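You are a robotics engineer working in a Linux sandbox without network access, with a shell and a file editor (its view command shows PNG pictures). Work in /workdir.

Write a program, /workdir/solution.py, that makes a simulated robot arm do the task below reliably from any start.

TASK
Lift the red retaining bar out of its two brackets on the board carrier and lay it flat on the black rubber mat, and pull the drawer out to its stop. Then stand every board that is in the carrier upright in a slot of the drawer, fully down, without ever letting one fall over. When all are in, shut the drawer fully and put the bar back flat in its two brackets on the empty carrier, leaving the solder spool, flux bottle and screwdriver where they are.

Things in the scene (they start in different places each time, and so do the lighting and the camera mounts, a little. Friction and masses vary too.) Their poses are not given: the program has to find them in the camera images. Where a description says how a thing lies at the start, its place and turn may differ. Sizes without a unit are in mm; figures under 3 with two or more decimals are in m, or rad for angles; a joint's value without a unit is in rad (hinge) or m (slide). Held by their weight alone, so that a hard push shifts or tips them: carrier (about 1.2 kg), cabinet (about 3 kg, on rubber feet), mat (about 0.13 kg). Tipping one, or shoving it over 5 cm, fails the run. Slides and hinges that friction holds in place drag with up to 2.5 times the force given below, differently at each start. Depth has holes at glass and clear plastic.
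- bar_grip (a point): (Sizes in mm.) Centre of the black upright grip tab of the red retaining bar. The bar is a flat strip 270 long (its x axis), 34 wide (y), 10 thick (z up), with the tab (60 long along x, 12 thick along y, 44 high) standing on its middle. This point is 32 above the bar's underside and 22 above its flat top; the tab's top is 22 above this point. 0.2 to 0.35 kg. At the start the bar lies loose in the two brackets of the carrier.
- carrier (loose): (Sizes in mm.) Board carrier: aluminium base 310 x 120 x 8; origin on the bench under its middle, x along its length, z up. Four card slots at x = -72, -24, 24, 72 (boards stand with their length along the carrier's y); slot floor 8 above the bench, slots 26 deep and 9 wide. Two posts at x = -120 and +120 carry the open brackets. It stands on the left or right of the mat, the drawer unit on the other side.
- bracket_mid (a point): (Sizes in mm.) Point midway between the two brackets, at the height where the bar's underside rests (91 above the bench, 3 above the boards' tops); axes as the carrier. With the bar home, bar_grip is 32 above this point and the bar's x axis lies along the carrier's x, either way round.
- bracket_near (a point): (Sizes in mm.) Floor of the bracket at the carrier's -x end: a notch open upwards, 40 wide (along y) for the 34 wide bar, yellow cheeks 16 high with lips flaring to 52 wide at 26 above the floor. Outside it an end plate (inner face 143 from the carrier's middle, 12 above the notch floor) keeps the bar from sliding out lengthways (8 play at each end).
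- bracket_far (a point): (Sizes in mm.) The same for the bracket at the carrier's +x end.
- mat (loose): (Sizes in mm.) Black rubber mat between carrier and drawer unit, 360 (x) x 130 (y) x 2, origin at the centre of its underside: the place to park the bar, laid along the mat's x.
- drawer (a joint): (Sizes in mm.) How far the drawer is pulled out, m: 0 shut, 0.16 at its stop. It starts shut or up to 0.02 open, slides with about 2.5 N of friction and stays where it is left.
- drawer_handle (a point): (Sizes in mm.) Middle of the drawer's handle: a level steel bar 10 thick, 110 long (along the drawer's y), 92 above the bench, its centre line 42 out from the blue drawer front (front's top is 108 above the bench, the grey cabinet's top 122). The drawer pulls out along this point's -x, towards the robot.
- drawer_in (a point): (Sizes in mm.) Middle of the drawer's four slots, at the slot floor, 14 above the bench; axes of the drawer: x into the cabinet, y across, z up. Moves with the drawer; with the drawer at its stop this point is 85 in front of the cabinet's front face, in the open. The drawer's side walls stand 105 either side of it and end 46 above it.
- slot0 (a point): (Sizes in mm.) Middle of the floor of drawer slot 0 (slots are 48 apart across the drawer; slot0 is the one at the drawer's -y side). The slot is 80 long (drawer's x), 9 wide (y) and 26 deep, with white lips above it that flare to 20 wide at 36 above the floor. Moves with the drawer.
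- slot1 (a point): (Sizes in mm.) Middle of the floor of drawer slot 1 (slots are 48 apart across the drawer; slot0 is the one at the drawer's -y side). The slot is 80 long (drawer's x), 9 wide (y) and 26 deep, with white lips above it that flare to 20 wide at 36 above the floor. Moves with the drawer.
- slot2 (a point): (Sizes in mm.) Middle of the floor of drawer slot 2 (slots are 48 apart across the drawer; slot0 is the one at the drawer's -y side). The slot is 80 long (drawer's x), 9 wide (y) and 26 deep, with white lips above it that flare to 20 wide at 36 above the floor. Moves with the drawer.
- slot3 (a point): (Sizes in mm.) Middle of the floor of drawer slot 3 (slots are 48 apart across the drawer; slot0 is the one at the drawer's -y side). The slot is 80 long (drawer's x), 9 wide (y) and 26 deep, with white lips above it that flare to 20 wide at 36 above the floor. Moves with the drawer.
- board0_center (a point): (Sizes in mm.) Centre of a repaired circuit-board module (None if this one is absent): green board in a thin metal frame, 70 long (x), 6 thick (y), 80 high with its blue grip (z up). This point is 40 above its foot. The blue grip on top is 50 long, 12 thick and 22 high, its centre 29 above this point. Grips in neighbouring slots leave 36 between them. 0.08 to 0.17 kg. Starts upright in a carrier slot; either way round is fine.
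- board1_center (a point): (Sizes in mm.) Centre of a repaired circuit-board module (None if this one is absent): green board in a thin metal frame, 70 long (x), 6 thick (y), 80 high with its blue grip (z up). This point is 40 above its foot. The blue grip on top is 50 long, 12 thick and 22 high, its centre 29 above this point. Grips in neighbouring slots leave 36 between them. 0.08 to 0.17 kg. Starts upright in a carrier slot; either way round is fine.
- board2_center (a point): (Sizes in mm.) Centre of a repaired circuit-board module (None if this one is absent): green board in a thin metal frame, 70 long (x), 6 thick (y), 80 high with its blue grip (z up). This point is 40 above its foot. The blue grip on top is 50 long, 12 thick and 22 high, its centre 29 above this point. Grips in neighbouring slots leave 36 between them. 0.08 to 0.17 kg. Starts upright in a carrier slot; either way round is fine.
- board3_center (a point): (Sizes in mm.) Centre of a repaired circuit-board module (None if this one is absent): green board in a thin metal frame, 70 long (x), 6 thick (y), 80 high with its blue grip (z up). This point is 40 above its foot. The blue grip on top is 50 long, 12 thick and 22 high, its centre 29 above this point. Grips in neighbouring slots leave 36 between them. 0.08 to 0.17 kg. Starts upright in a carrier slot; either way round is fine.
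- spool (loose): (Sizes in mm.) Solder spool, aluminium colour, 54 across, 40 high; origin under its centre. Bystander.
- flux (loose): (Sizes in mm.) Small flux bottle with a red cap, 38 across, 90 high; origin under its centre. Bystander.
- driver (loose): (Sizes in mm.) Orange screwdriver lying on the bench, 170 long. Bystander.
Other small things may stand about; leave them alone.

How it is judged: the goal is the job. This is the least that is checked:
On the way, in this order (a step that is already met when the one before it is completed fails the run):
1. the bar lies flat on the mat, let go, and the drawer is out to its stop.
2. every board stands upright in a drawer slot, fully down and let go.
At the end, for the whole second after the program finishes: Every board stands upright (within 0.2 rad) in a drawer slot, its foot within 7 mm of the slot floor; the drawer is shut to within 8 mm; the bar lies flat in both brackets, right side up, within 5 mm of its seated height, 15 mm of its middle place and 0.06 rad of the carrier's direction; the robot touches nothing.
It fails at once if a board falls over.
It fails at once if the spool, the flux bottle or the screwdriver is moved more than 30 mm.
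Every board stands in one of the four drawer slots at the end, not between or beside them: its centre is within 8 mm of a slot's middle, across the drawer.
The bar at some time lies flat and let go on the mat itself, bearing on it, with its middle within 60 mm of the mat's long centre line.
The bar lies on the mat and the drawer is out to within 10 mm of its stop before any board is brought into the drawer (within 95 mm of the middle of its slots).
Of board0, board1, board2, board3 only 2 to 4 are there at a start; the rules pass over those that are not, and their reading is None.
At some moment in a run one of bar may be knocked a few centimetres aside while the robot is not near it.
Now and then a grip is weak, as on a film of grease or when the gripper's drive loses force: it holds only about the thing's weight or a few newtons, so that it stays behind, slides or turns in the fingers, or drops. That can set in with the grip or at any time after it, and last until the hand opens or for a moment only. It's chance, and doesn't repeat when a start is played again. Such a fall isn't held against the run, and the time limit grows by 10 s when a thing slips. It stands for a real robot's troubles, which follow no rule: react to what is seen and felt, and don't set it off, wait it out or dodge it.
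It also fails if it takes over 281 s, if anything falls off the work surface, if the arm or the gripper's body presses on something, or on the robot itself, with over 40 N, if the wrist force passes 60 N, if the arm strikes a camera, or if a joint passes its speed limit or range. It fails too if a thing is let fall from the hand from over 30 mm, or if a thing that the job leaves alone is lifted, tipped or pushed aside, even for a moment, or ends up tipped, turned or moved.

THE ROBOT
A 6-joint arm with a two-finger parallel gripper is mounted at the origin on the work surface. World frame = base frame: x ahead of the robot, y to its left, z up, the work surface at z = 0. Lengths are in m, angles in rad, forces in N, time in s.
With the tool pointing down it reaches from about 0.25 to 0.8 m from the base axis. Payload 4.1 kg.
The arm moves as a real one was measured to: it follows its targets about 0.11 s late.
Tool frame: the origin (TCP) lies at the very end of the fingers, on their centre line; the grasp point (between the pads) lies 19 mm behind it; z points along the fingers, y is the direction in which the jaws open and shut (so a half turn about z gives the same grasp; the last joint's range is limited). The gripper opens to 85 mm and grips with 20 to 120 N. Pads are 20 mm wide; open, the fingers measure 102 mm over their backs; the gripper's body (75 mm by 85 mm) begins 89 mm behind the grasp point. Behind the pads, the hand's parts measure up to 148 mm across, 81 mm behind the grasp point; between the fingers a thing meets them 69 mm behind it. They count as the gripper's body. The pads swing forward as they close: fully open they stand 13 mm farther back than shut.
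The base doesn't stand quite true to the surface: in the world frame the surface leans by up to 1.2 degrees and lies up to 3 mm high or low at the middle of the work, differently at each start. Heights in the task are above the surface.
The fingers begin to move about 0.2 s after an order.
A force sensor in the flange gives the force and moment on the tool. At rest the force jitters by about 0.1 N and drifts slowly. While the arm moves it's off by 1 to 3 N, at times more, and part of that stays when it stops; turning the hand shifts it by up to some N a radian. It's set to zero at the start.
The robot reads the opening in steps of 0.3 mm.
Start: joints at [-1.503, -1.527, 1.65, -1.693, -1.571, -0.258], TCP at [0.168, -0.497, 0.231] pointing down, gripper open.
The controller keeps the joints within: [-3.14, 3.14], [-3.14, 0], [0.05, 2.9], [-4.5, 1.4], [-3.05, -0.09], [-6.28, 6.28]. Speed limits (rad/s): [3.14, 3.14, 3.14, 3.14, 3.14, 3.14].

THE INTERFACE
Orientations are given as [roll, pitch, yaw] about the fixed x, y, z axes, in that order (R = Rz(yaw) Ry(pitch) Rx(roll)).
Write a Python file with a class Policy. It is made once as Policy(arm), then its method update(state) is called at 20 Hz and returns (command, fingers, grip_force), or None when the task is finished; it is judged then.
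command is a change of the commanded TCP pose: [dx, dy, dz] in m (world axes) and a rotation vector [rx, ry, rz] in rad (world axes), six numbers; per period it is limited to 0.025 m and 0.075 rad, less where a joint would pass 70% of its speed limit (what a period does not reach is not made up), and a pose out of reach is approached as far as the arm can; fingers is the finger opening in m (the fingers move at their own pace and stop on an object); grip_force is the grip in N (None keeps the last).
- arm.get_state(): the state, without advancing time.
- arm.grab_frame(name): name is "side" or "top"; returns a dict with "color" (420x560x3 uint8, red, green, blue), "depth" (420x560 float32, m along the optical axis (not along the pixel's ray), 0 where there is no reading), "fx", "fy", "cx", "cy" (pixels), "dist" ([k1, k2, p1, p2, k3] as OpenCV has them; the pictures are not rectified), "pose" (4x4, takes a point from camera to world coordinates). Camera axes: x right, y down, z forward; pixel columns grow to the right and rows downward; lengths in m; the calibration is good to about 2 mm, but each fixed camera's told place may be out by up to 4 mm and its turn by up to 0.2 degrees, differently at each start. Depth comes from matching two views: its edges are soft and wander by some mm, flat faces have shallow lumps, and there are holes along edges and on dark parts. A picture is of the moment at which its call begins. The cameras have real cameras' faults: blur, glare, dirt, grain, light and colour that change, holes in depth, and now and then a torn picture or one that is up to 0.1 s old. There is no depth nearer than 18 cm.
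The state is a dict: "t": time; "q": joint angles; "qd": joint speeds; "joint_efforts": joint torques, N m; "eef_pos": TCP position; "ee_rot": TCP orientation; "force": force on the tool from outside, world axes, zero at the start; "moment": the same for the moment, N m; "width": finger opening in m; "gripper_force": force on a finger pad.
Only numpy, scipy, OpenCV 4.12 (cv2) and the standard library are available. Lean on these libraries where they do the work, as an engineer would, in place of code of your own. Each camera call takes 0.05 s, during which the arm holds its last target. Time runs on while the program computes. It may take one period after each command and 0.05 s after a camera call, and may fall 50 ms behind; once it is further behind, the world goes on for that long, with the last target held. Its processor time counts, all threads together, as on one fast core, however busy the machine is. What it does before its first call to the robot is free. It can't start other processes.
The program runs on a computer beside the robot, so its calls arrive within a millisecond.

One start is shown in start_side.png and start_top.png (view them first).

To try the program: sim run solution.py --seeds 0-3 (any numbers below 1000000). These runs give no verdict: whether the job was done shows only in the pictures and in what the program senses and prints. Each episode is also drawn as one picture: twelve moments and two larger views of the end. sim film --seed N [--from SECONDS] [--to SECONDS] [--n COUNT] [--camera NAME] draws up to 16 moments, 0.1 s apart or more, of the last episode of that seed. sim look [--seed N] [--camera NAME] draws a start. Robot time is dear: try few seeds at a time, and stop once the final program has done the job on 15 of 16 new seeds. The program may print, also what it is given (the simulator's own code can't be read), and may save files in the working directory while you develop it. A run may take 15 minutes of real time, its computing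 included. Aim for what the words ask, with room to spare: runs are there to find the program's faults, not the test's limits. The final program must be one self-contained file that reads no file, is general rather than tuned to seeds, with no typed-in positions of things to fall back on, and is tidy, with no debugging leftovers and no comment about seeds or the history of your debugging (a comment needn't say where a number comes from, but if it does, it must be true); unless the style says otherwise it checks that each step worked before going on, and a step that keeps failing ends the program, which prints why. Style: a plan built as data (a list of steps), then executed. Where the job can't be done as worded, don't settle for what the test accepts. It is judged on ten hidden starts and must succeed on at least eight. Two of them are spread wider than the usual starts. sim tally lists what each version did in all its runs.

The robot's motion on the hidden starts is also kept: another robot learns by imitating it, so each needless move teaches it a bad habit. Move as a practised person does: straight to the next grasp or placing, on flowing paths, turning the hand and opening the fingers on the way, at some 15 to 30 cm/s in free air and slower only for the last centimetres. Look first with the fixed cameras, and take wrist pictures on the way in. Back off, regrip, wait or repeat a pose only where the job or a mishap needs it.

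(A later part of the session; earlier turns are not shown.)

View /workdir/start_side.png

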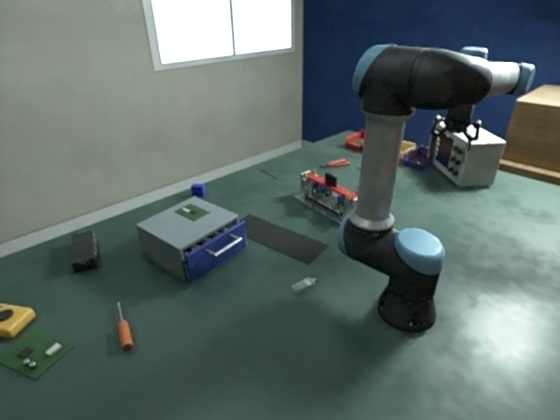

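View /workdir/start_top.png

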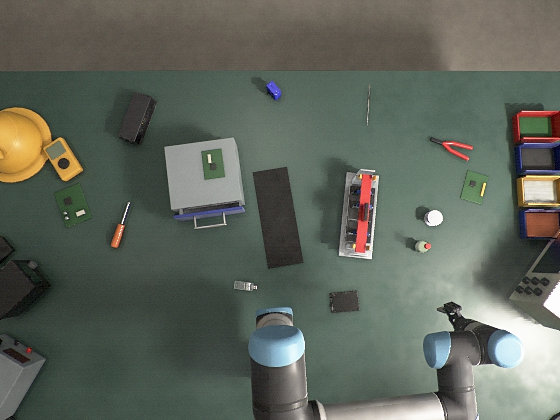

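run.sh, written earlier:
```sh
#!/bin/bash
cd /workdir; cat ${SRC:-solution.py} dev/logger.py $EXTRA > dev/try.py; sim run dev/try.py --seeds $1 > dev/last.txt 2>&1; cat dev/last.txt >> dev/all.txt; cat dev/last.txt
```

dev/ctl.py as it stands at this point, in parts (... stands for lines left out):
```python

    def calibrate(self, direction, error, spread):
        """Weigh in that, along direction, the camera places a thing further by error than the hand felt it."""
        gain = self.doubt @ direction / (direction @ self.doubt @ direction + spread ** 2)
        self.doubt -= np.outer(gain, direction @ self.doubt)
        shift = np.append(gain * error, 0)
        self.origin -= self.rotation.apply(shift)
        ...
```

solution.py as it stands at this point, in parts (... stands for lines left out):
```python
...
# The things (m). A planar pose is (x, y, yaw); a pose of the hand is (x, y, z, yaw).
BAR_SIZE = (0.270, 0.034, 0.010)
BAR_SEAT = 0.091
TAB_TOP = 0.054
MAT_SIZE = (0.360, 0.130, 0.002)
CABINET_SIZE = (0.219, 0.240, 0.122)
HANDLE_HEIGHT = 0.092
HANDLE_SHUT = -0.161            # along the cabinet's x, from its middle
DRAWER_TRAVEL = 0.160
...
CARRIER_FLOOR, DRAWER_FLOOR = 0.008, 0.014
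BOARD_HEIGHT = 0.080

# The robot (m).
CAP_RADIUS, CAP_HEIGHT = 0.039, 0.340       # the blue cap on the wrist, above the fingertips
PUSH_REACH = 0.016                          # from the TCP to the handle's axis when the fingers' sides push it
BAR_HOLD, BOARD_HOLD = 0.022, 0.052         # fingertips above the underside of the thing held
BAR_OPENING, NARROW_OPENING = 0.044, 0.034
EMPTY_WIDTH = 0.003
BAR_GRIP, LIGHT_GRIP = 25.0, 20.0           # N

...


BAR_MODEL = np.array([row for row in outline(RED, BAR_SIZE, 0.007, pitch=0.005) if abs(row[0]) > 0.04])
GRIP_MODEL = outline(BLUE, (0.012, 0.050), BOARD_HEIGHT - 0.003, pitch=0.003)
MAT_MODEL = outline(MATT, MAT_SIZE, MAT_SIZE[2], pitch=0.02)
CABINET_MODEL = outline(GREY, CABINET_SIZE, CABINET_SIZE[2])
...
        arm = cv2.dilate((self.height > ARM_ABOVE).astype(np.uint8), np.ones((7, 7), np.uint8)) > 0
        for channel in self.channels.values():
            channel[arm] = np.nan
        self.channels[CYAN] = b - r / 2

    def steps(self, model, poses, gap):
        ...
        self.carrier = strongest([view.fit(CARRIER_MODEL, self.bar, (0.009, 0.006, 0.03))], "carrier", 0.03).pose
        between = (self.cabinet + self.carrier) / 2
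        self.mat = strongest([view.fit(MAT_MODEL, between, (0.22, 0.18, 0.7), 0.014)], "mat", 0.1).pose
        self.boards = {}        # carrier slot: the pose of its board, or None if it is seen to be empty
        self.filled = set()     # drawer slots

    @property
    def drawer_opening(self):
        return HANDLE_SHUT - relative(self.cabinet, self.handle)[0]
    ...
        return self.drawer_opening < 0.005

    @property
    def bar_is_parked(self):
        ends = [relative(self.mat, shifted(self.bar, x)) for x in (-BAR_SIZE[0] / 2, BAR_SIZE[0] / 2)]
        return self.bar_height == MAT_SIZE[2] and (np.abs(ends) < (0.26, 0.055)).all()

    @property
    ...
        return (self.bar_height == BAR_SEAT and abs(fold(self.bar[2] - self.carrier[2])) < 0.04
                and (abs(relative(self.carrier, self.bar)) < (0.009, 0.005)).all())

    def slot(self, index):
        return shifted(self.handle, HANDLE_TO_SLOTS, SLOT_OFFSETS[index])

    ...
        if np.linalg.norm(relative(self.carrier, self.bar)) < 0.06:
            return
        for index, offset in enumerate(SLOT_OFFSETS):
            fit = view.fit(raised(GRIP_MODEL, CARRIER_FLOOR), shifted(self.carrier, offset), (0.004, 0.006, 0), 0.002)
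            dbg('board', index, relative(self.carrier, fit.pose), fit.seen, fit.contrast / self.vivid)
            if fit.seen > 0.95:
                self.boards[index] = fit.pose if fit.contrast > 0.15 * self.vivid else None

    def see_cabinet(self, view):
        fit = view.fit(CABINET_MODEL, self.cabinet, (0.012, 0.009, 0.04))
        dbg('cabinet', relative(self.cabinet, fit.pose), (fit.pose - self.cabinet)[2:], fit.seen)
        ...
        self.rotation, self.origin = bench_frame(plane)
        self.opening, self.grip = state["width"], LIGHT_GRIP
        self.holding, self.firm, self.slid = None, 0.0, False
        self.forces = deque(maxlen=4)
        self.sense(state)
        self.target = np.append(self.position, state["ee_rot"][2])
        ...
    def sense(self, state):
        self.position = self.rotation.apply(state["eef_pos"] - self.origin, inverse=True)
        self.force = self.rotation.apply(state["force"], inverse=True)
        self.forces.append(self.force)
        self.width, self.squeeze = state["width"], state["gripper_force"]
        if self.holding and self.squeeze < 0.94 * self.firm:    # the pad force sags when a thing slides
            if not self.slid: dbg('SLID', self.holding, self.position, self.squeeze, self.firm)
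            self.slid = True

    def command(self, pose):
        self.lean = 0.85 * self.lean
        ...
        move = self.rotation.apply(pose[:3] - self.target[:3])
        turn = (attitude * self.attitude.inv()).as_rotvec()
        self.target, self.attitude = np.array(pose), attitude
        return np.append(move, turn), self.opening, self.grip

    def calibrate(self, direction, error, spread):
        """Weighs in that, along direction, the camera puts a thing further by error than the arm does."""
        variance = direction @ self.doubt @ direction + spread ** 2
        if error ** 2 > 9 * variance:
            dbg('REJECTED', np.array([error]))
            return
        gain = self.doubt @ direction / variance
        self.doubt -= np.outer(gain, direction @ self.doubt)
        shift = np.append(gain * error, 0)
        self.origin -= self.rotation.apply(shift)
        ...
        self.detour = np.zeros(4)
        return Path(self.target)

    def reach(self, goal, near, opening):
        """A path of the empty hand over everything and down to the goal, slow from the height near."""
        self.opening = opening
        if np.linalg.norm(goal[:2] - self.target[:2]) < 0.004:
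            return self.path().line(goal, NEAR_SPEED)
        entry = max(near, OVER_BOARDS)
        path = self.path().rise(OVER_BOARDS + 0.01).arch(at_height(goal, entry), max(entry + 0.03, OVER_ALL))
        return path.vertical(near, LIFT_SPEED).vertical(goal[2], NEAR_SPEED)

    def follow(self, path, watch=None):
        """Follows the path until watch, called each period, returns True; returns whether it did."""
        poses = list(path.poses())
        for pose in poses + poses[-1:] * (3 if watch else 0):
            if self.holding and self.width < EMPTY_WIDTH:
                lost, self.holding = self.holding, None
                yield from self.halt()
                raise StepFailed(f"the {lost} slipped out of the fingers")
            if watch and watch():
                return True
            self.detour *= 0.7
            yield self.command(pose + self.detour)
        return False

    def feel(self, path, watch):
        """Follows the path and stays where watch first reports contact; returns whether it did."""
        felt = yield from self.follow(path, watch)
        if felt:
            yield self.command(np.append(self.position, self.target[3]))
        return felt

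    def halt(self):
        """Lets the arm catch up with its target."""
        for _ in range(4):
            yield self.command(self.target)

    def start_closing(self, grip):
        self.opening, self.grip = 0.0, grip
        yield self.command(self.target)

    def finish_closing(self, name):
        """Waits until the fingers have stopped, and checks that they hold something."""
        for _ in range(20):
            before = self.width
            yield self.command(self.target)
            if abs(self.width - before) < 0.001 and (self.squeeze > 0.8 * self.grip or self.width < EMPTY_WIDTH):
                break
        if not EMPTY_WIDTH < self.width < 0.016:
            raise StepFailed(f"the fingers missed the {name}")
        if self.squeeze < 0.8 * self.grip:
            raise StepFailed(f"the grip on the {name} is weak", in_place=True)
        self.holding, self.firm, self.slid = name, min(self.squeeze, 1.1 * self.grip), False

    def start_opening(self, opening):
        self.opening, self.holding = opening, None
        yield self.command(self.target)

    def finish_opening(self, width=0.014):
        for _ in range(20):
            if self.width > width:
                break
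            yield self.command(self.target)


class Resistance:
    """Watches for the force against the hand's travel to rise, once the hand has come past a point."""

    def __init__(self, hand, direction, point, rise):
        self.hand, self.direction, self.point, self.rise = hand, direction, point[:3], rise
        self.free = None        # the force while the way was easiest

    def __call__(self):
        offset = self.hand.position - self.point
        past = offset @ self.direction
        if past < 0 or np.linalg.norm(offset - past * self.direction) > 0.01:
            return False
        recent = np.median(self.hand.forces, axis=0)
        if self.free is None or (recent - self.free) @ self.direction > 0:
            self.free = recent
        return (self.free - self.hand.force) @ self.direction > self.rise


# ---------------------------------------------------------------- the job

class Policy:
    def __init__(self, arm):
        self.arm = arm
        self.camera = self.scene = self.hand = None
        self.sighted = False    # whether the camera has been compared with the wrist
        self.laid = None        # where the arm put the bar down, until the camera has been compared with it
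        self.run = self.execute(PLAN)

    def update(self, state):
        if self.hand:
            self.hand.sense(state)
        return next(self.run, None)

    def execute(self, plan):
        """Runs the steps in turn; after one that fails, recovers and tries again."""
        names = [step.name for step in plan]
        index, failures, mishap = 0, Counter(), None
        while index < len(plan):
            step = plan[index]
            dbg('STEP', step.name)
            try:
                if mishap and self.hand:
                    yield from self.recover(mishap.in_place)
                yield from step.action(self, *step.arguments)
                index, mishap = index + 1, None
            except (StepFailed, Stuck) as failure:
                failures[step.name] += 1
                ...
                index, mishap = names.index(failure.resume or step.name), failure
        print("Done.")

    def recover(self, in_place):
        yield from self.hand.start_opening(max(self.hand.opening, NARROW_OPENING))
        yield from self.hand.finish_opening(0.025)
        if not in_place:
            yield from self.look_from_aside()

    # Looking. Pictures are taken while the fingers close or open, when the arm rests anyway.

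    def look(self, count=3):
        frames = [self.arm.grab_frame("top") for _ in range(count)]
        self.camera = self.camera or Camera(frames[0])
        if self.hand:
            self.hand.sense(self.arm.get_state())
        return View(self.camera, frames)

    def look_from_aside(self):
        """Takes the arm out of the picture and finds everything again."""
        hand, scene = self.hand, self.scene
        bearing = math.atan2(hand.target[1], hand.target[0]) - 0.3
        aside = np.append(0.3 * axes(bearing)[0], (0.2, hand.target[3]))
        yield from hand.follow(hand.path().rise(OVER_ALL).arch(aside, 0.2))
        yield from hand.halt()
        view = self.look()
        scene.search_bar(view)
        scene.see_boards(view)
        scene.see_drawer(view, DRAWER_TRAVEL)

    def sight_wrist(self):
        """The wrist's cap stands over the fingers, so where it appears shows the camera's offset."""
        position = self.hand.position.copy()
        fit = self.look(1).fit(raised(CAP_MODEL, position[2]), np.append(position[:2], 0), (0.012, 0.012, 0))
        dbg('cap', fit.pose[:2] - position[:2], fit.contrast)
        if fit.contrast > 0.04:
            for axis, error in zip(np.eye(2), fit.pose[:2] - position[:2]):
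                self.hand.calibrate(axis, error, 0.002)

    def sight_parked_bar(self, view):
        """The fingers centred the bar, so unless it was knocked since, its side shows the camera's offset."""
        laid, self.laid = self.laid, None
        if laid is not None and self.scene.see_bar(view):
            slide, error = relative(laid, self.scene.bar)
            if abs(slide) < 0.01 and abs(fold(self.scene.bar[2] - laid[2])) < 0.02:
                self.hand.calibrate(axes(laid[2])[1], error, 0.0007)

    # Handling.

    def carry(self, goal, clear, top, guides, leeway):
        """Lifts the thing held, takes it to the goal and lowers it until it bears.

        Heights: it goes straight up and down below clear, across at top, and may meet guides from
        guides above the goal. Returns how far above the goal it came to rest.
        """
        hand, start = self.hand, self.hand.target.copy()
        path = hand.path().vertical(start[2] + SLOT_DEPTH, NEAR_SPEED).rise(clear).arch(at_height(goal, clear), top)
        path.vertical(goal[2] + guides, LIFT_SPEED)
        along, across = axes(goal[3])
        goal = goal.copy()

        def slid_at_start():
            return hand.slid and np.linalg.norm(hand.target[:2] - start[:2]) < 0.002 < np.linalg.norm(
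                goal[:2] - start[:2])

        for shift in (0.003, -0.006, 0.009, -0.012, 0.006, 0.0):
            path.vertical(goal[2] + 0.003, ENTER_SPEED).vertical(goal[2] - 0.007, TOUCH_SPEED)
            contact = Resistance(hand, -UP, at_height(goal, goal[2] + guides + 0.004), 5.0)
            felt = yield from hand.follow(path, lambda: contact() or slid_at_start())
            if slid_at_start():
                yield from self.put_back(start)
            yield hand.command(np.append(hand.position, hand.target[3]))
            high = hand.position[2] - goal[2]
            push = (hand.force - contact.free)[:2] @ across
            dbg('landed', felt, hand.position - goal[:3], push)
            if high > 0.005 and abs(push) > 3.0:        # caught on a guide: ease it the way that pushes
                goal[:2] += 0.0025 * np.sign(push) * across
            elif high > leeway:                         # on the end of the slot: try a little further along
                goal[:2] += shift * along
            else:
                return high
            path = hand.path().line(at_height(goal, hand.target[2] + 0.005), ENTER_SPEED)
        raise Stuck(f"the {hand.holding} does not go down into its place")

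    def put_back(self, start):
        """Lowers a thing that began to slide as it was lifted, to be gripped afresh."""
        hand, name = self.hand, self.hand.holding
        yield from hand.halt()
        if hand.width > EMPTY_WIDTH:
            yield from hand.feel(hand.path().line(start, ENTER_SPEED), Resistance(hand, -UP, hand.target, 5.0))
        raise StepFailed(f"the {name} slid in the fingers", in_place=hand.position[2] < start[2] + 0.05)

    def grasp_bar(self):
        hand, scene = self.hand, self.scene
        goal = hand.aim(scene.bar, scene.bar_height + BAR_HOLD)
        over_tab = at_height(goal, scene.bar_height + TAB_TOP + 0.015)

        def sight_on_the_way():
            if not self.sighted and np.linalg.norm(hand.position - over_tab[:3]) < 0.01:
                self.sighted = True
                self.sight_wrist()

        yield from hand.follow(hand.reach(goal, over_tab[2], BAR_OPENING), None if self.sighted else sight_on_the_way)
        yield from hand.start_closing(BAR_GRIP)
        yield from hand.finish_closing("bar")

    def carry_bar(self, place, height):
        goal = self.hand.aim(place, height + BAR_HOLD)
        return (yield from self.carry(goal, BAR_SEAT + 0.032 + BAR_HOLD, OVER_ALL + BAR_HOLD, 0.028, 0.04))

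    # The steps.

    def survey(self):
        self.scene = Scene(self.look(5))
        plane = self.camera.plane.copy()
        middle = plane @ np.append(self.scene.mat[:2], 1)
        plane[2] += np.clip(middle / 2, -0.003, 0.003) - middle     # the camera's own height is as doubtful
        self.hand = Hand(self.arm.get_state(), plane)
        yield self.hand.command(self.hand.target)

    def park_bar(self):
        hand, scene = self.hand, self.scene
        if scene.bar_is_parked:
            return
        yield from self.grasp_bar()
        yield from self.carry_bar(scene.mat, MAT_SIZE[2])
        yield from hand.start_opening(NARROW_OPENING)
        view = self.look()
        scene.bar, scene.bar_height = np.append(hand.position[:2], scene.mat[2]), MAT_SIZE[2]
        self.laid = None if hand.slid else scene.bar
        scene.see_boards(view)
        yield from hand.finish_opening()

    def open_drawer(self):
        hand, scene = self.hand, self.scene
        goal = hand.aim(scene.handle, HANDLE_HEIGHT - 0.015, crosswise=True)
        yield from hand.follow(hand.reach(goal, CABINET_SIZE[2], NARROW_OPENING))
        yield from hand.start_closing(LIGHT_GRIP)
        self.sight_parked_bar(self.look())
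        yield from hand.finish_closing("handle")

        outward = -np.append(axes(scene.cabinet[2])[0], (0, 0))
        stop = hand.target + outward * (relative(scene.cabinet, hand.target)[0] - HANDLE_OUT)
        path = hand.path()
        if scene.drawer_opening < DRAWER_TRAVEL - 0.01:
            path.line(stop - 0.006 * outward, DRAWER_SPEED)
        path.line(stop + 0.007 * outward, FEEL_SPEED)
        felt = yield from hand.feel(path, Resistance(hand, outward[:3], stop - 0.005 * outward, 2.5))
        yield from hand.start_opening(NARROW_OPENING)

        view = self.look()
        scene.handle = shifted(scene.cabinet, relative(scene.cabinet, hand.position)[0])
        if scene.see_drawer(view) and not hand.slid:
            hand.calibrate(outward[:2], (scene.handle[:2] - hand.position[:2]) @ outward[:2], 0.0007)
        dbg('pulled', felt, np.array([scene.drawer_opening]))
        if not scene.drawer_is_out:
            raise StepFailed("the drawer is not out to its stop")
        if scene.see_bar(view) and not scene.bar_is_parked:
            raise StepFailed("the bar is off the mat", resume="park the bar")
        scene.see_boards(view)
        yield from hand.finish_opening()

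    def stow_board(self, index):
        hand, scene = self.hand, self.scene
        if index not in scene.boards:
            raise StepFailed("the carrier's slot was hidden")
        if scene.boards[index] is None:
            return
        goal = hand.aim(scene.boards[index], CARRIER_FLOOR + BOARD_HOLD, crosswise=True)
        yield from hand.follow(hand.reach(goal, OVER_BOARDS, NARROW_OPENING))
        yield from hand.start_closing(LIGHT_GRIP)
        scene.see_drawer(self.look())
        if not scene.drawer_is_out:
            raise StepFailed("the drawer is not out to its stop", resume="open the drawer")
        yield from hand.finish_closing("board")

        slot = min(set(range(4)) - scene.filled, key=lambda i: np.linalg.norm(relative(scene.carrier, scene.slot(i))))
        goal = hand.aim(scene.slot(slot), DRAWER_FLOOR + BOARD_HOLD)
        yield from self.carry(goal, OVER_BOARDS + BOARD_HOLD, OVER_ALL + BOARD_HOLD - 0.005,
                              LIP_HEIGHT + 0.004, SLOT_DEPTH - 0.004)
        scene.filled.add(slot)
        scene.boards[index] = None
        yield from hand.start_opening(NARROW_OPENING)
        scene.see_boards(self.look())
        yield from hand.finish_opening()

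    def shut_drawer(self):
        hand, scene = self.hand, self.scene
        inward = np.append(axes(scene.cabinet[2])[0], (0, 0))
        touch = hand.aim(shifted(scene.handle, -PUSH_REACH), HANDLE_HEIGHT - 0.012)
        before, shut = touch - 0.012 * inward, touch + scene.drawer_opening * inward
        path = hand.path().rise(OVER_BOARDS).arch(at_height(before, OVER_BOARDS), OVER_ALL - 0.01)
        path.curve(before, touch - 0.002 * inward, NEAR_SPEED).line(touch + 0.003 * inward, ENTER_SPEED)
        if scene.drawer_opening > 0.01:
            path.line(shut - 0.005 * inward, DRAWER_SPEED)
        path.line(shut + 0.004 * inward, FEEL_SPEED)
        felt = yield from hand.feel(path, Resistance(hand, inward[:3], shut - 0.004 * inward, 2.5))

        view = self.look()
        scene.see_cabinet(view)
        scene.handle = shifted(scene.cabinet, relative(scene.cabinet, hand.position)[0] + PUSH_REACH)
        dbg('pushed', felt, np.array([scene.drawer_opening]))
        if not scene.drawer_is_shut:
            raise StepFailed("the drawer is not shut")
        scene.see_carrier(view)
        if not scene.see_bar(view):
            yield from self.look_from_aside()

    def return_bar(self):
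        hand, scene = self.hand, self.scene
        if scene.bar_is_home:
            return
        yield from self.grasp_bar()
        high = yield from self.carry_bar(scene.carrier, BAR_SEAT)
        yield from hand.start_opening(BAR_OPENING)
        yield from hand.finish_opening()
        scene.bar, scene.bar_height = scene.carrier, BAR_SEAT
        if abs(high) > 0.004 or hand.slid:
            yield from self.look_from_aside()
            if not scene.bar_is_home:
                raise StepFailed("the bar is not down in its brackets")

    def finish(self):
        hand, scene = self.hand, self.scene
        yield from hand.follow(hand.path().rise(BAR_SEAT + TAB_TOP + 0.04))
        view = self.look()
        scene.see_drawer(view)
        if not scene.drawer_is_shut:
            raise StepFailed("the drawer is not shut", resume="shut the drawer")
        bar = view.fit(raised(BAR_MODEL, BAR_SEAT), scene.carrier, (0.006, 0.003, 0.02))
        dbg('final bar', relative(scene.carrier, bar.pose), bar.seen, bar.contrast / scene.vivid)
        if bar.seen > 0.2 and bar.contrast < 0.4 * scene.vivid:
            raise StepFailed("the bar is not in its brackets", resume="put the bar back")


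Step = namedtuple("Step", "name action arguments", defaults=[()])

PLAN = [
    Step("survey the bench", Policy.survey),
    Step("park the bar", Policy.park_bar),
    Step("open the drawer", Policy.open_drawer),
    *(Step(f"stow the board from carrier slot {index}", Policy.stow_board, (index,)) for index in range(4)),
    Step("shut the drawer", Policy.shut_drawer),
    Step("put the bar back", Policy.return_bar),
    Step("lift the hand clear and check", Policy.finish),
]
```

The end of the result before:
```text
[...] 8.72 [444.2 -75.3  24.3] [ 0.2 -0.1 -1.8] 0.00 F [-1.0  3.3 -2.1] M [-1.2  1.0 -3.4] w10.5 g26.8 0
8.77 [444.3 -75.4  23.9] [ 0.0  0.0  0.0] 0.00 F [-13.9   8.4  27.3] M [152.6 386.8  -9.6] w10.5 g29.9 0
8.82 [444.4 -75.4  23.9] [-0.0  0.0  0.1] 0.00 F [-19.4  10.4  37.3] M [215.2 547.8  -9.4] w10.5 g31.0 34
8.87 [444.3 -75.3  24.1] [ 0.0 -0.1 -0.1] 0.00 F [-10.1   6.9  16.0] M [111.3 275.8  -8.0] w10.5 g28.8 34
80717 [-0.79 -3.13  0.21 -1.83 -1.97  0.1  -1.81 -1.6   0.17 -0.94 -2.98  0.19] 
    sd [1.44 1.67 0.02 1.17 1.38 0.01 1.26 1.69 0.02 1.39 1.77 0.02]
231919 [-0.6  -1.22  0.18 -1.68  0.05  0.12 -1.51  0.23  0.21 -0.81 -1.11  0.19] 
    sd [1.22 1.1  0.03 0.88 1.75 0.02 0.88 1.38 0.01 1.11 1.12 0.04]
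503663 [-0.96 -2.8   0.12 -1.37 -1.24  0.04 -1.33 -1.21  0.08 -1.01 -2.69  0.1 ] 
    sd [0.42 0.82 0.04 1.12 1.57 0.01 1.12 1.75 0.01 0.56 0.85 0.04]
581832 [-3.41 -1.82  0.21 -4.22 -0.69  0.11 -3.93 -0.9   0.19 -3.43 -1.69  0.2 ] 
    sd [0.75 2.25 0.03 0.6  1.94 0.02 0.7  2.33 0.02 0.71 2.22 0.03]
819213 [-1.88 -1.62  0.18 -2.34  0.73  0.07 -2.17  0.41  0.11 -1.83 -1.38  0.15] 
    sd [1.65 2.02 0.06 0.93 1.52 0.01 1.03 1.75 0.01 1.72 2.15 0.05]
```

```bash
cd /workdir; python3 - <<'E'
s=open('solution.py').read()
def rep(a,b):
    global s
    assert s.count(a)==1,(s.count(a),a); s=s.replace(a,b)
def between(a,b,new):
    global s
    i=s.index(a); j=s.index(b,i) if b else len(s); s=s[:i]+new+s[j:]
between('# The robot (m).','TRIES =','''# The robot (m, N).
CAP_RADIUS, CAP_HEIGHT = 0.039, 0.340       # the blue cap on the wrist, above the fingertips
SENSOR_HEIGHT = 0.305                       # the force sensor, above the fingertips
HAND_HALF_WIDTH = 0.074
PUSH_REACH = 0.016                          # from the TCP to the handle's axis when the fingers' sides push it
BAR_HOLD, BOARD_HOLD = 0.022, 0.052         # fingertips above the underside of the thing held
EMPTY_WIDTH = 0.003
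GAP, WIDE_GAP = 0.011, 0.016                # left between each open finger and the thing
BAR_GRIP, LIGHT_GRIP, TIGHT_GRIP = 25.0, 20.0, 60.0

# Motion (s, m/s, m/s^2, rad/s) and the heights it keeps to (m).
PERIOD = 0.05
FREE_SPEED, LIFT_SPEED, DRAWER_SPEED = 0.28, 0.20, 0.18
NEAR_SPEED, ENTER_SPEED, FEEL_SPEED, TOUCH_SPEED = 0.10, 0.06, 0.02, 0.01
EASING_TIME = 0.2
ACCELERATION = 0.8
TURN_SPEED, JOINT_SPEED = 1.15, 1.7
OVER_BOARDS, OVER_ALL = 0.100, 0.150
ARM_ABOVE = 0.17

''')
rep('TAB_TOP = 0.054\n','TAB_LENGTH, TAB_TOP = 0.060, 0.054\nGRIP_THICKNESS = 0.012          # of the bar\'s tab and of a board\'s grip\n')
rep('self.channels[CYAN] = b - r / 2','self.channels[CYAN] = np.clip(2 * (b - r) / (b + r + 0.1), 0, 0.3)')
rep('(np.abs(ends) < (0.26, 0.055)).all()','(np.abs(ends) < (0.24, 0.05)).all()')
rep('''    def slot(self, index):''','''    @property
    def bar_is_cramped(self):
        """Whether the hand, opened across the bar, would meet the cabinet or a post of the carrier."""
        unit = shifted(self.cabinet, -self.drawer_opening / 2)
        unit_half = np.array(CABINET_SIZE[:2]) / 2 + (self.drawer_opening / 2 + 0.03, 0)
        boxes = [(unit, unit_half)] + [(shifted(self.carrier, x), (0.045, 0.035)) for x in (-0.13, 0.13)]
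        return self.bar_height < BAR_SEAT / 2 and any(
            (abs(relative(box, shifted(self.bar, 0, side))) < half).all()
            for box, half in boxes for side in (-HAND_HALF_WIDTH, HAND_HALF_WIDTH))

    def slot(self, index):''')
rep('''    def see_cabinet(self, view):''','''    def see_stowed(self, view):
        """Notes which drawer slots have a board standing fully down in them."""
        for index in range(len(SLOT_OFFSETS)):
            fit = view.fit(raised(GRIP_MODEL, DRAWER_FLOOR), self.slot(index), (0.03, 0.009, 0))
            dbg('stowed', index, relative(self.slot(index), fit.pose), fit.seen, fit.contrast / self.vivid)
            if view.measure(raised(GRIP_MODEL, DRAWER_FLOOR), self.slot(index)).seen > 0.95:
                upright = abs(relative(self.slot(index), fit.pose)[0]) < 0.013
                self.stowed[index] = upright and fit.contrast > 0.15 * self.vivid

    def see_cabinet(self, view):''')
rep('GRIP_MODEL = outline(BLUE, (0.012, 0.050), BOARD_HEIGHT - 0.003, pitch=0.003)','GRIP_MODEL = outline(BLUE, (0.050, GRIP_THICKNESS), BOARD_HEIGHT - 0.003, pitch=0.003)')
rep('''            fit = view.fit(raised(GRIP_MODEL, CARRIER_FLOOR), shifted(self.carrier, offset), (0.004, 0.006, 0), 0.002)
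''','''            slot = shifted(self.carrier, offset) + (0, 0, np.pi / 2)
            fit = view.fit(raised(GRIP_MODEL, CARRIER_FLOOR), slot, (0.006, 0.004, 0), 0.002)
''')
rep('''        self.boards = {}        # carrier slot: the pose of its board, or None if it is seen to be empty
        self.filled = set()     # drawer slots
''','''        self.boards = {}        # carrier slot: the pose of its board, or None if it is seen to be empty
        self.taken = set()      # carrier slots from which a board has been lifted
        self.stowed = [False] * len(SLOT_OFFSETS)
''')
rep('''    @property
    def bar_is_parked''','''    @property
    def board_is_missing(self):
        return sum(self.stowed) < sum(self.boards[index] is None for index in self.taken)

    @property
    def bar_is_parked''')
rep('''        self.forces.append(self.force)
''','''        self.moment = self.rotation.apply(state["moment"], inverse=True)
        self.loads.append(np.append(self.force, self.moment))
''')
rep('self.forces = deque','self.loads = deque')
rep('''            self.slid = True
''','''            self.slid, self.grip = True, TIGHT_GRIP
''')
between('''        variance = direction''','''        self.doubt -=''','''        gain = self.doubt @ direction / (direction @ self.doubt @ direction + spread ** 2)
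''')
between('    def reach(','# ---------------------------------------------------------------- the job','''    def reach(self, goal, near, opening):
        """A path of the empty hand over everything and down to the goal, slow from the height near."""
        self.opening = opening
        if np.linalg.norm(goal[:2] - self.target[:2]) < 0.004:
            return self.path().line(goal, NEAR_SPEED)
        entry = max(near, OVER_BOARDS)
        path = self.path().rise(OVER_BOARDS + 0.01).arch(at_height(goal, entry), max(entry + 0.03, OVER_ALL))
        return path.vertical(near, LIFT_SPEED).vertical(goal[2], NEAR_SPEED)

    def follow(self, path, watch=None, ceiling=None):
        """Follows the path until watch returns True, and returns whether it did.

        ceiling gives a further limit on the speed. Both are called each period.
        """
        poses = np.vstack([self.target, path.poses()])
        progress, last = 0.0, len(poses) - 1
        while progress < last + (3 if watch else 0):
            if self.holding and self.width < EMPTY_WIDTH:
                lost, self.holding = self.holding, None
                yield from self.halt()
                raise StepFailed(f"the {lost} slipped out of the fingers")
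            if watch and watch():
                return True
            leg = min(int(progress), last - 1)
            speed = np.linalg.norm(poses[leg + 1, :3] - poses[leg, :3]) / PERIOD
            progress += min(1.0, ceiling() / max(speed, 1e-6)) if ceiling else 1.0
            self.detour *= 0.7
            yield self.command(self.detour + [np.interp(progress, range(last + 1), column) for column in poses.T])
        return False

    def easing(self, point, direction, speed):
        """A ceiling that falls evenly to this speed at the point, and stays there beyond it."""
        offset = point[:3] - self.target[:3]
        ahead = offset @ direction
        return speed + np.linalg.norm(offset - min(ahead, 0) * direction) / EASING_TIME

    def stay(self):
        """Stops the arm where it is, not where it was heading."""
        yield self.command(np.append(self.position, self.target[3]))

    def halt(self):
        """Lets the arm catch up with its target."""
        for _ in range(4):
            yield self.command(self.target)

    def slide_to_stop(self, path, stop, direction, margin):
        """Ends the path by sliding along direction until the stop is felt, at most margin beyond where it should be."""
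        stop, direction = np.append(stop[:3], path.points[-1, 3]), direction[:3]
        onward = np.append(direction, 0)
        watched = min(margin, (stop - path.points[-1]) @ onward - 0.004)    # by then the drawer is sliding
        contact = Resistance(self, direction, stop - watched * onward, 2.5)
        path.line(stop + margin * onward, DRAWER_SPEED)
        felt = yield from self.follow(path, contact, lambda: self.easing(stop - 0.003 * onward, direction, FEEL_SPEED))
        yield from self.stay()
        return felt

    def start_closing(self, grip):
        self.opening, self.grip = 0.0, grip
        yield self.command(self.target)

    def finish_closing(self, name, size):
        """Waits until the fingers have stopped, and checks that they hold something of this size."""
        for _ in range(20):
            before = self.width
            yield self.command(self.target)
            if abs(self.width - before) < 0.001 and (self.squeeze > 0.8 * self.grip or self.width < EMPTY_WIDTH):
                break
        if abs(self.width - size) > 0.005:
            raise StepFailed(f"the fingers missed the {name}")
        if self.squeeze < 0.8 * self.grip:
            raise StepFailed(f"the grip on the {name} is weak", in_place=True)
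        self.holding, self.firm, self.slid = name, min(self.squeeze, 1.1 * self.grip), False

    def start_opening(self):
        self.opening, self.holding = max(self.opening, max(self.width, GRIP_THICKNESS) + 2 * GAP), None
        yield self.command(self.target)

    def finish_opening(self, short_by=0.018):
        for _ in range(20):
            if self.width > min(self.opening, MAX_OPENING) - short_by:
                break
            yield self.command(self.target)


class Resistance:
    """Watches for the force against the hand's travel to rise, once the hand has come past a point."""

    def __init__(self, hand, direction, point, rise):
        self.hand, self.direction, self.point, self.rise = hand, direction, point[:3], rise
        self.free = None        # force and moment while the way was easiest

    @property
    def load(self):
        """The force and moment that have been added since."""
        return self.hand.loads[-1] - self.free

    def __call__(self):
        offset = self.hand.position - self.point
        past = offset @ self.direction
        if past < 0 or np.linalg.norm(offset - past * self.direction) > 0.01:
            return False
        recent = np.median(self.hand.loads, axis=0)
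        if self.free is None or (recent - self.free)[:3] @ self.direction > 0:
            self.free = recent
        return -self.load[:3] @ self.direction > self.rise


''')
rep('EMPTY_WIDTH = 0.003','EMPTY_WIDTH, MAX_OPENING = 0.003, 0.085')
rep('return np.append(move, turn), self.opening, self.grip','return np.append(move, turn), min(self.opening, MAX_OPENING), self.grip')
between('    def recover(','Step = namedtuple','''    def recover(self, in_place):
        yield from self.hand.start_opening()
        yield from self.hand.finish_opening(0.008)
        if not in_place:
            yield from self.look_from_aside()

    # Looking. Pictures are taken while the fingers close or open, when the arm rests anyway.

    def look(self, count=3):
        frames = [self.arm.grab_frame("top") for _ in range(count)]
        self.camera = self.camera or Camera(frames[0])
        if self.hand:
            self.hand.sense(self.arm.get_state())
        return View(self.camera, frames)

    def look_from_aside(self):
        """Takes the arm out of the picture and finds everything again."""
        hand, scene = self.hand, self.scene
        bearing = math.atan2(hand.target[1], hand.target[0]) - 0.3
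        aside = np.append(0.3 * axes(bearing)[0], (0.2, hand.target[3]))
        yield from hand.follow(hand.path().rise(OVER_ALL).arch(aside, 0.2))
        yield from hand.halt()
        view = self.look(5)
        scene.search_bar(view)
        scene.see_boards(view)
        if scene.see_drawer(view, DRAWER_TRAVEL) and scene.drawer_is_out:
            scene.see_stowed(view)
        if scene.board_is_missing:
            raise Stuck("a board is standing neither in the carrier nor in a slot of the drawer")

    def sight_wrist(self, view, position, spread):
        """The wrist's cap stands over the fingers, so where it appears shows the camera's offset."""
        fit = view.fit(raised(CAP_MODEL, position[2]), np.append(position[:2], 0), (0.009, 0.009, 0))
        dbg('cap', fit.pose[:2] - position[:2], fit.contrast)
        if fit.contrast > 0.05:
            for axis, error in zip(np.eye(2), fit.pose[:2] - position[:2]):
                self.hand.calibrate(axis, error, spread)

    def sight_parked_bar(self, view):
        """The fingers centred the bar, so unless it was knocked since, its side shows the camera's offset."""
        laid, self.laid = self.laid, None
        if laid is not None and self.scene.see_bar(view):
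            offset = relative(laid, self.scene.bar)
            if np.linalg.norm(offset) < 0.012 and abs(fold(self.scene.bar[2] - laid[2])) < 0.02:
                self.hand.calibrate(axes(laid[2])[1], offset[1], 0.0007)

    # Handling.

    def carry(self, goal, clear, top, guides):
        """Lifts the thing held, takes it to the goal and lowers it until it meets something.

        Heights: it goes straight up and down below clear, across at top, and may meet guides from
        guides above the goal. Returns the force and moment with which it bears.
        """
        hand, start = self.hand, self.hand.target.copy()
        path = hand.path().vertical(start[2] + SLOT_DEPTH, NEAR_SPEED).rise(clear).arch(at_height(goal, clear), top)

        def slid_at_start():
            return hand.slid and np.linalg.norm(hand.target[:2] - start[:2]) < 0.002 < np.linalg.norm(
                goal[:2] - start[:2])

        load = yield from self.lower(path.vertical(goal[2] + guides, LIFT_SPEED), goal, guides, slid_at_start)
        if load is None:
            yield from self.put_back(start)
        return load

    def lower(self, path, goal, guides, abandon=lambda: False):
        """Ends the path by lowering the thing held until it bears. Returns its load, or None if abandoned."""
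        hand = self.hand
        contact = Resistance(hand, -UP, at_height(goal, goal[2] + guides + SLIDE), 5.0)

        def bears():        # in a weak grip the thing gives way upwards, which raises the pad force
            return contact() or (contact.free is not None and not hand.slid and hand.squeeze > 1.08 * hand.firm)

        def ceiling():
            return hand.easing(at_height(goal, goal[2] + (SLIDE if hand.slid else 0.003)), -UP, TOUCH_SPEED)

        felt = yield from hand.follow(path.vertical(goal[2] - 0.007, ENTER_SPEED), lambda: bears() or abandon(), ceiling)
        if abandon():
            return None
        yield from hand.stay()
        dbg('landed', felt, hand.position - goal[:3], contact.load / 1000)
        return contact.load

    def put_back(self, start):
        """Lowers a thing that began to slide as it was lifted, to be gripped afresh."""
        hand, name = self.hand, self.hand.holding
        yield from hand.halt()
        if hand.width > EMPTY_WIDTH:
            yield from hand.follow(hand.path().line(start, TOUCH_SPEED), Resistance(hand, -UP, hand.target, 3.0))
            yield from hand.stay()
        raise StepFailed(f"the {name} slid in the fingers", in_place=hand.position[2] < start[2] + 0.05)

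    def insert_board(self, goal):
        """Carries the board to a slot and, if it catches there, eases it off the way it is pushed."""
        hand = self.hand
        along, across = axes(goal[3])
        guides = LIP_HEIGHT + 0.004
        load = yield from self.carry(goal, OVER_BOARDS + BOARD_HOLD, OVER_ALL + BOARD_HOLD - 0.005, guides)
        inside = SLOT_DEPTH - 0.008     # stopping below this, its foot is in the slot, even if it has slid
        for step in (0.006, 0.005, 0.004, 0.004, 0.003, 0.003, None):
            high = hand.position[2] - goal[2]
            if high < max(inside, 0.005):
                return
            if step is None:
                raise Stuck("the board does not go down into its slot")
            inside = min(inside, high - 0.02)
            force, moment = load[:3], load[3:] + np.cross((SENSOR_HEIGHT + BOARD_HOLD) * UP, load[:3])
            push = force[:2] @ across
            if abs(push) > max(2.0, 0.5 * force[2]):    # on a sloping lip
                goal[:2] += 0.5 * step * np.sign(push) * across
            else:                                       # one corner is on the end of the slot
                goal[:2] += step * np.sign(moment[:2] @ across) * along
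            path = hand.path().vertical(hand.target[2] + 0.008, ENTER_SPEED)
            load = yield from self.lower(path.line(at_height(goal, path.points[-1, 2]), ENTER_SPEED), goal, guides)

    def move_bar(self, place, height):
        """Takes the bar by its tab and sets it down at a planar pose; returns how much too high it stopped."""
        hand, scene = self.hand, self.scene
        by_ends = scene.bar_is_cramped
        size = TAB_LENGTH if by_ends else GRIP_THICKNESS
        goal = hand.aim(scene.bar, scene.bar_height + BAR_HOLD, by_ends)
        tab_top = at_height(goal, scene.bar_height + TAB_TOP)

        def sight_on_the_way():
            if not self.sighted and np.linalg.norm(hand.position - tab_top[:3]) < 0.012:
                self.sighted, position = True, hand.position.copy()
                self.sight_wrist(self.look(1), position, 0.003)

        path = hand.reach(goal, tab_top[2] + 0.025, size + 2 * WIDE_GAP)
        yield from hand.follow(path, None if self.sighted else sight_on_the_way)
        yield from hand.start_closing(BAR_GRIP)
        yield from hand.finish_closing("bar", size)
        goal = hand.aim(place, height + BAR_HOLD, by_ends)
        yield from self.carry(goal, BAR_SEAT + 0.032 + BAR_HOLD, OVER_ALL + BAR_HOLD, 0.028)
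        scene.bar, scene.bar_height = np.append(hand.position[:2], place[2]), height
        self.laid = None if hand.slid or by_ends else scene.bar
        yield from hand.start_opening()
        return hand.position[2] - goal[2]

    # The steps.

    def survey(self):
        self.scene = Scene(self.look(5))
        plane = self.camera.plane.copy()
        middle = plane @ np.append(self.scene.mat[:2], 1)
        plane[2] += np.clip(middle / 2, -0.003, 0.003) - middle     # the camera's own height is as doubtful
        self.hand = Hand(self.arm.get_state(), plane)
        yield self.hand.command(self.hand.target)

    def park_bar(self):
        hand, scene = self.hand, self.scene
        if scene.bar_is_parked:
            return
        yield from self.move_bar(scene.mat, MAT_SIZE[2])
        view, before = self.look(), hand.position.copy()
        self.sight_wrist(view, before, 0.002)
        if self.laid is not None:
            self.laid[:2] += hand.position[:2] - before[:2]
        scene.see_boards(view)
        yield from hand.finish_opening()

    def open_drawer(self):
        hand, scene = self.hand, self.scene
        if scene.drawer_is_out:
            return
        goal = hand.aim(scene.handle, HANDLE_HEIGHT - 0.015, crosswise=True)
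        yield from hand.follow(hand.reach(goal, CABINET_SIZE[2], GRIP_THICKNESS + 2 * GAP))
        yield from hand.start_closing(LIGHT_GRIP)
        self.sight_parked_bar(self.look())
        yield from hand.finish_closing("handle", HANDLE_THICKNESS)

        outward = -np.append(axes(scene.cabinet[2])[0], 0)
        stop = hand.target[:3] + outward * (relative(scene.cabinet, hand.target)[0] - HANDLE_OUT)
        felt = yield from hand.slide_to_stop(hand.path(), stop, outward, 0.007)
        yield from hand.start_opening()

        view = self.look()
        scene.handle = shifted(scene.cabinet, relative(scene.cabinet, hand.position)[0])
        if scene.see_drawer(view) and not hand.slid:
            hand.calibrate(outward[:2], (scene.handle[:2] - hand.position[:2]) @ outward[:2], 0.0007)
        dbg('pulled', felt, np.array([scene.drawer_opening]))
        if not scene.drawer_is_out:
            raise StepFailed("the drawer is not out to its stop")
        if scene.see_bar(view) and not scene.bar_is_parked:
            raise StepFailed("the bar is off the mat", resume="park the bar", in_place=True)
        scene.see_boards(view)
        yield from hand.finish_opening()

    def stow_board(self, index):
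        hand, scene = self.hand, self.scene
        if index not in scene.boards:
            raise StepFailed("the carrier's slot was hidden")
        if scene.boards[index] is None:
            return
        goal = hand.aim(scene.boards[index], CARRIER_FLOOR + BOARD_HOLD)
        yield from hand.follow(hand.reach(goal, OVER_BOARDS, GRIP_THICKNESS + 2 * GAP))
        yield from hand.start_closing(LIGHT_GRIP)
        view = self.look()
        if scene.see_drawer(view):
            scene.see_stowed(view)
        if scene.drawer_opening < DRAWER_TRAVEL - 0.015:
            raise StepFailed("the drawer has been pushed in", resume="open the drawer")
        if scene.board_is_missing:
            raise StepFailed("a board is not to be seen in its slot")
        yield from hand.finish_closing("board", GRIP_THICKNESS)

        scene.taken.add(index)
        free = [slot for slot, filled in enumerate(scene.stowed) if not filled]
        slot = min(free, key=lambda i: np.linalg.norm(relative(scene.carrier, scene.slot(i))))
        yield from self.insert_board(hand.aim(scene.slot(slot), DRAWER_FLOOR + BOARD_HOLD))
        scene.stowed[slot], scene.boards[index] = True, None
        yield from hand.start_opening()
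        scene.see_boards(self.look())
        yield from hand.finish_opening()

    def shut_drawer(self):
        hand, scene = self.hand, self.scene
        if scene.drawer_is_shut:
            return
        inward = np.append(axes(scene.cabinet[2])[0], (0, 0))
        touch = hand.aim(shifted(scene.handle, -PUSH_REACH), HANDLE_HEIGHT - 0.012)
        before = touch - 0.014 * inward
        path = hand.path().rise(OVER_BOARDS).arch(at_height(before, OVER_BOARDS + 0.005), OVER_ALL - 0.01)
        path.curve(before, touch - 0.003 * inward, NEAR_SPEED).line(touch + 0.003 * inward, ENTER_SPEED)
        felt = yield from hand.slide_to_stop(path, touch + scene.drawer_opening * inward, inward, 0.004)

        view = self.look()
        scene.see_cabinet(view)
        scene.handle = shifted(scene.cabinet, relative(scene.cabinet, hand.position)[0] + PUSH_REACH)
        dbg('pushed', felt, np.array([scene.drawer_opening]))
        if not scene.drawer_is_shut:
            raise StepFailed("the drawer is not shut")
        scene.see_carrier(view)
        if not scene.see_bar(view):
            yield from self.look_from_aside()

    def return_bar(self):
        hand, scene = self.hand, self.scene
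        if scene.bar_is_home:
            return
        high = yield from self.move_bar(scene.carrier, BAR_SEAT)
        yield from hand.finish_opening()
        if abs(high) > 0.004 or hand.slid:
            yield from self.look_from_aside()
            if not scene.bar_is_home:
                raise StepFailed("the bar is not down in its brackets", in_place=True)

    def finish(self):
        hand, scene = self.hand, self.scene
        yield from hand.follow(hand.path().rise(BAR_SEAT + TAB_TOP + 0.04))
        view = self.look()
        scene.see_drawer(view)
        if not scene.drawer_is_shut:
            raise StepFailed("the drawer is not shut", resume="shut the drawer")
        bar = view.fit(raised(BAR_MODEL, BAR_SEAT), scene.carrier, (0.006, 0.003, 0.02))
        dbg('final bar', relative(scene.carrier, bar.pose), bar.seen, bar.contrast / scene.vivid)
        if bar.seen > 0.2 and bar.contrast < 0.4 * scene.vivid:
            raise StepFailed("the bar is not in its brackets", resume="put the bar back")


''')
rep('HANDLE_HEIGHT = 0.092','HANDLE_HEIGHT, HANDLE_THICKNESS = 0.092, 0.010')
rep('EMPTY_WIDTH, MAX','SLIDE = 0.030                               # the most that a thing can slide and still be held\nEMPTY_WIDTH, MAX')
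open('solution.py','w').write(s)
E
rm logs/*; dev/run.sh 8 >/dev/null; grep -v -E ' board [0-3] | cabinet \[|STEP' dev/last.txt
```

```text
seed 8: ran (58.41 s, 0.36 s of it while the program computed)
  peaks (forces smoothed over 0.04 s; joint_speed as a share of its limit): {'wrist_N': 17.49, 'joint_speed': 0.49}
  printed:
    log /workdir/logs/1799217650169692453
    2.33 cap [-1.8, -1.2] 0.22
    2.33 calibrate [1.0, 0.0] [-1.8] total [-1.3, 0.0]
    2.33 calibrate [0.0, 1.0] [-1.2] total [-1.3, -0.9]
    6.67 landed True [-0.1, 0.2, -0.1] [-9.5, 3.5, 18.3, 0.8, 2.6, 0.0]
    6.72 cap [0.5, -1.7] 0.22
    6.72 calibrate [1.0, 0.0] [0.5] total [-1.0, -0.9]
    6.72 calibrate [0.0, 1.0] [-1.7] total [-1.0, -1.9]
    9.57 bar [0.4, 1.0] [-1.9] 1.0 0.94
    9.57 calibrate [0.27, 0.96] [1.0] total [-0.8, -1.2]
    11.77 drawer [-322.0, -1.2] [1.8, 0.2] [9.1] 0.73 0.35
    11.77 calibrate [-1.0, 0.05] [-1.8] total [0.7, -1.5]
    11.77 pulled True [161.0]
    11.77 bar [0.0, 0.0] [0.0] 1.0 0.95
    15.33 drawer [-322.5, -0.0] [0.0, 0.2] [3.9] 1.0 0.37
    15.33 stowed 0 [-35.0, -14.0] 1.0 0.0
    15.33 stowed 1 [-35.0, -14.0] 1.0 0.0
    15.33 stowed 2 [-35.0, -14.0] 1.0 0.0
    15.33 stowed 3 [-35.0, -14.0] 1.0 0.0
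    20.18 landed True [0.3, 0.0, -0.0] [-2.4, -0.5, 11.6, -0.1, 0.7, -0.0]
    23.58 drawer [-322.5, -0.0] [0.0, 0.0] [3.9] 1.0 0.32
    23.58 stowed 0 [0.2, -0.5] 1.0 0.44
    23.58 stowed 1 [-35.0, -14.0] 1.0 0.0
    23.58 stowed 2 [-35.0, -14.0] 1.0 0.0
    23.58 stowed 3 [-35.0, -14.0] 1.0 0.0
    28.58 landed True [0.3, 0.1, -0.1] [-2.2, -0.9, 10.9, -0.1, 0.6, 0.0]
    32.13 drawer [-322.0, -1.2] [-0.0, -0.2] [9.1] 1.0 0.3
    32.13 stowed 0 [0.5, -0.5] 1.0 0.43
    32.13 stowed 1 [0.7, -0.7] 1.0 0.41
    32.13 stowed 2 [-35.0, -14.0] 1.0 0.0
    32.13 stowed 3 [-35.0, -14.0] 1.0 0.0
    37.28 landed True [0.2, 0.1, -0.1] [-1.5, -0.8, 8.7, -0.1, 0.5, 0.0]
    40.98 drawer [-321.5, -0.7] [0.5, 0.5] [7.8] 1.0 0.27
    40.98 stowed 0 [-0.0, -0.7] 1.0 0.45
    40.98 stowed 1 [0.5, -0.7] 1.0 0.43
    40.98 stowed 2 [0.5, -1.2] 1.0 0.41
    40.98 stowed 3 [-35.0, -14.0] 1.0 0.0
    46.28 landed True [0.2, 0.1, -0.2] [-0.6, -0.3, 7.5, -0.1, 0.4, -0.0]
    49.58 pushed True [0.8]
    49.58 bar [13.3, 49.7] [0.0] 1.0 0.95
    56.06 landed True [0.0, -0.0, 0.1] [-1.4, 2.5, 10.6, 0.7, 0.5, 0.0]
    56.96 drawer [-161.8, 0.7] [0.0, 1.7] [0.0] 1.0 0.35
    56.96 final bar [-2.3, 1.2] 0.49 0.99
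    Done.
seed 8 drawn, picture: /workdir/pics/film_27_8.png
1 run
```

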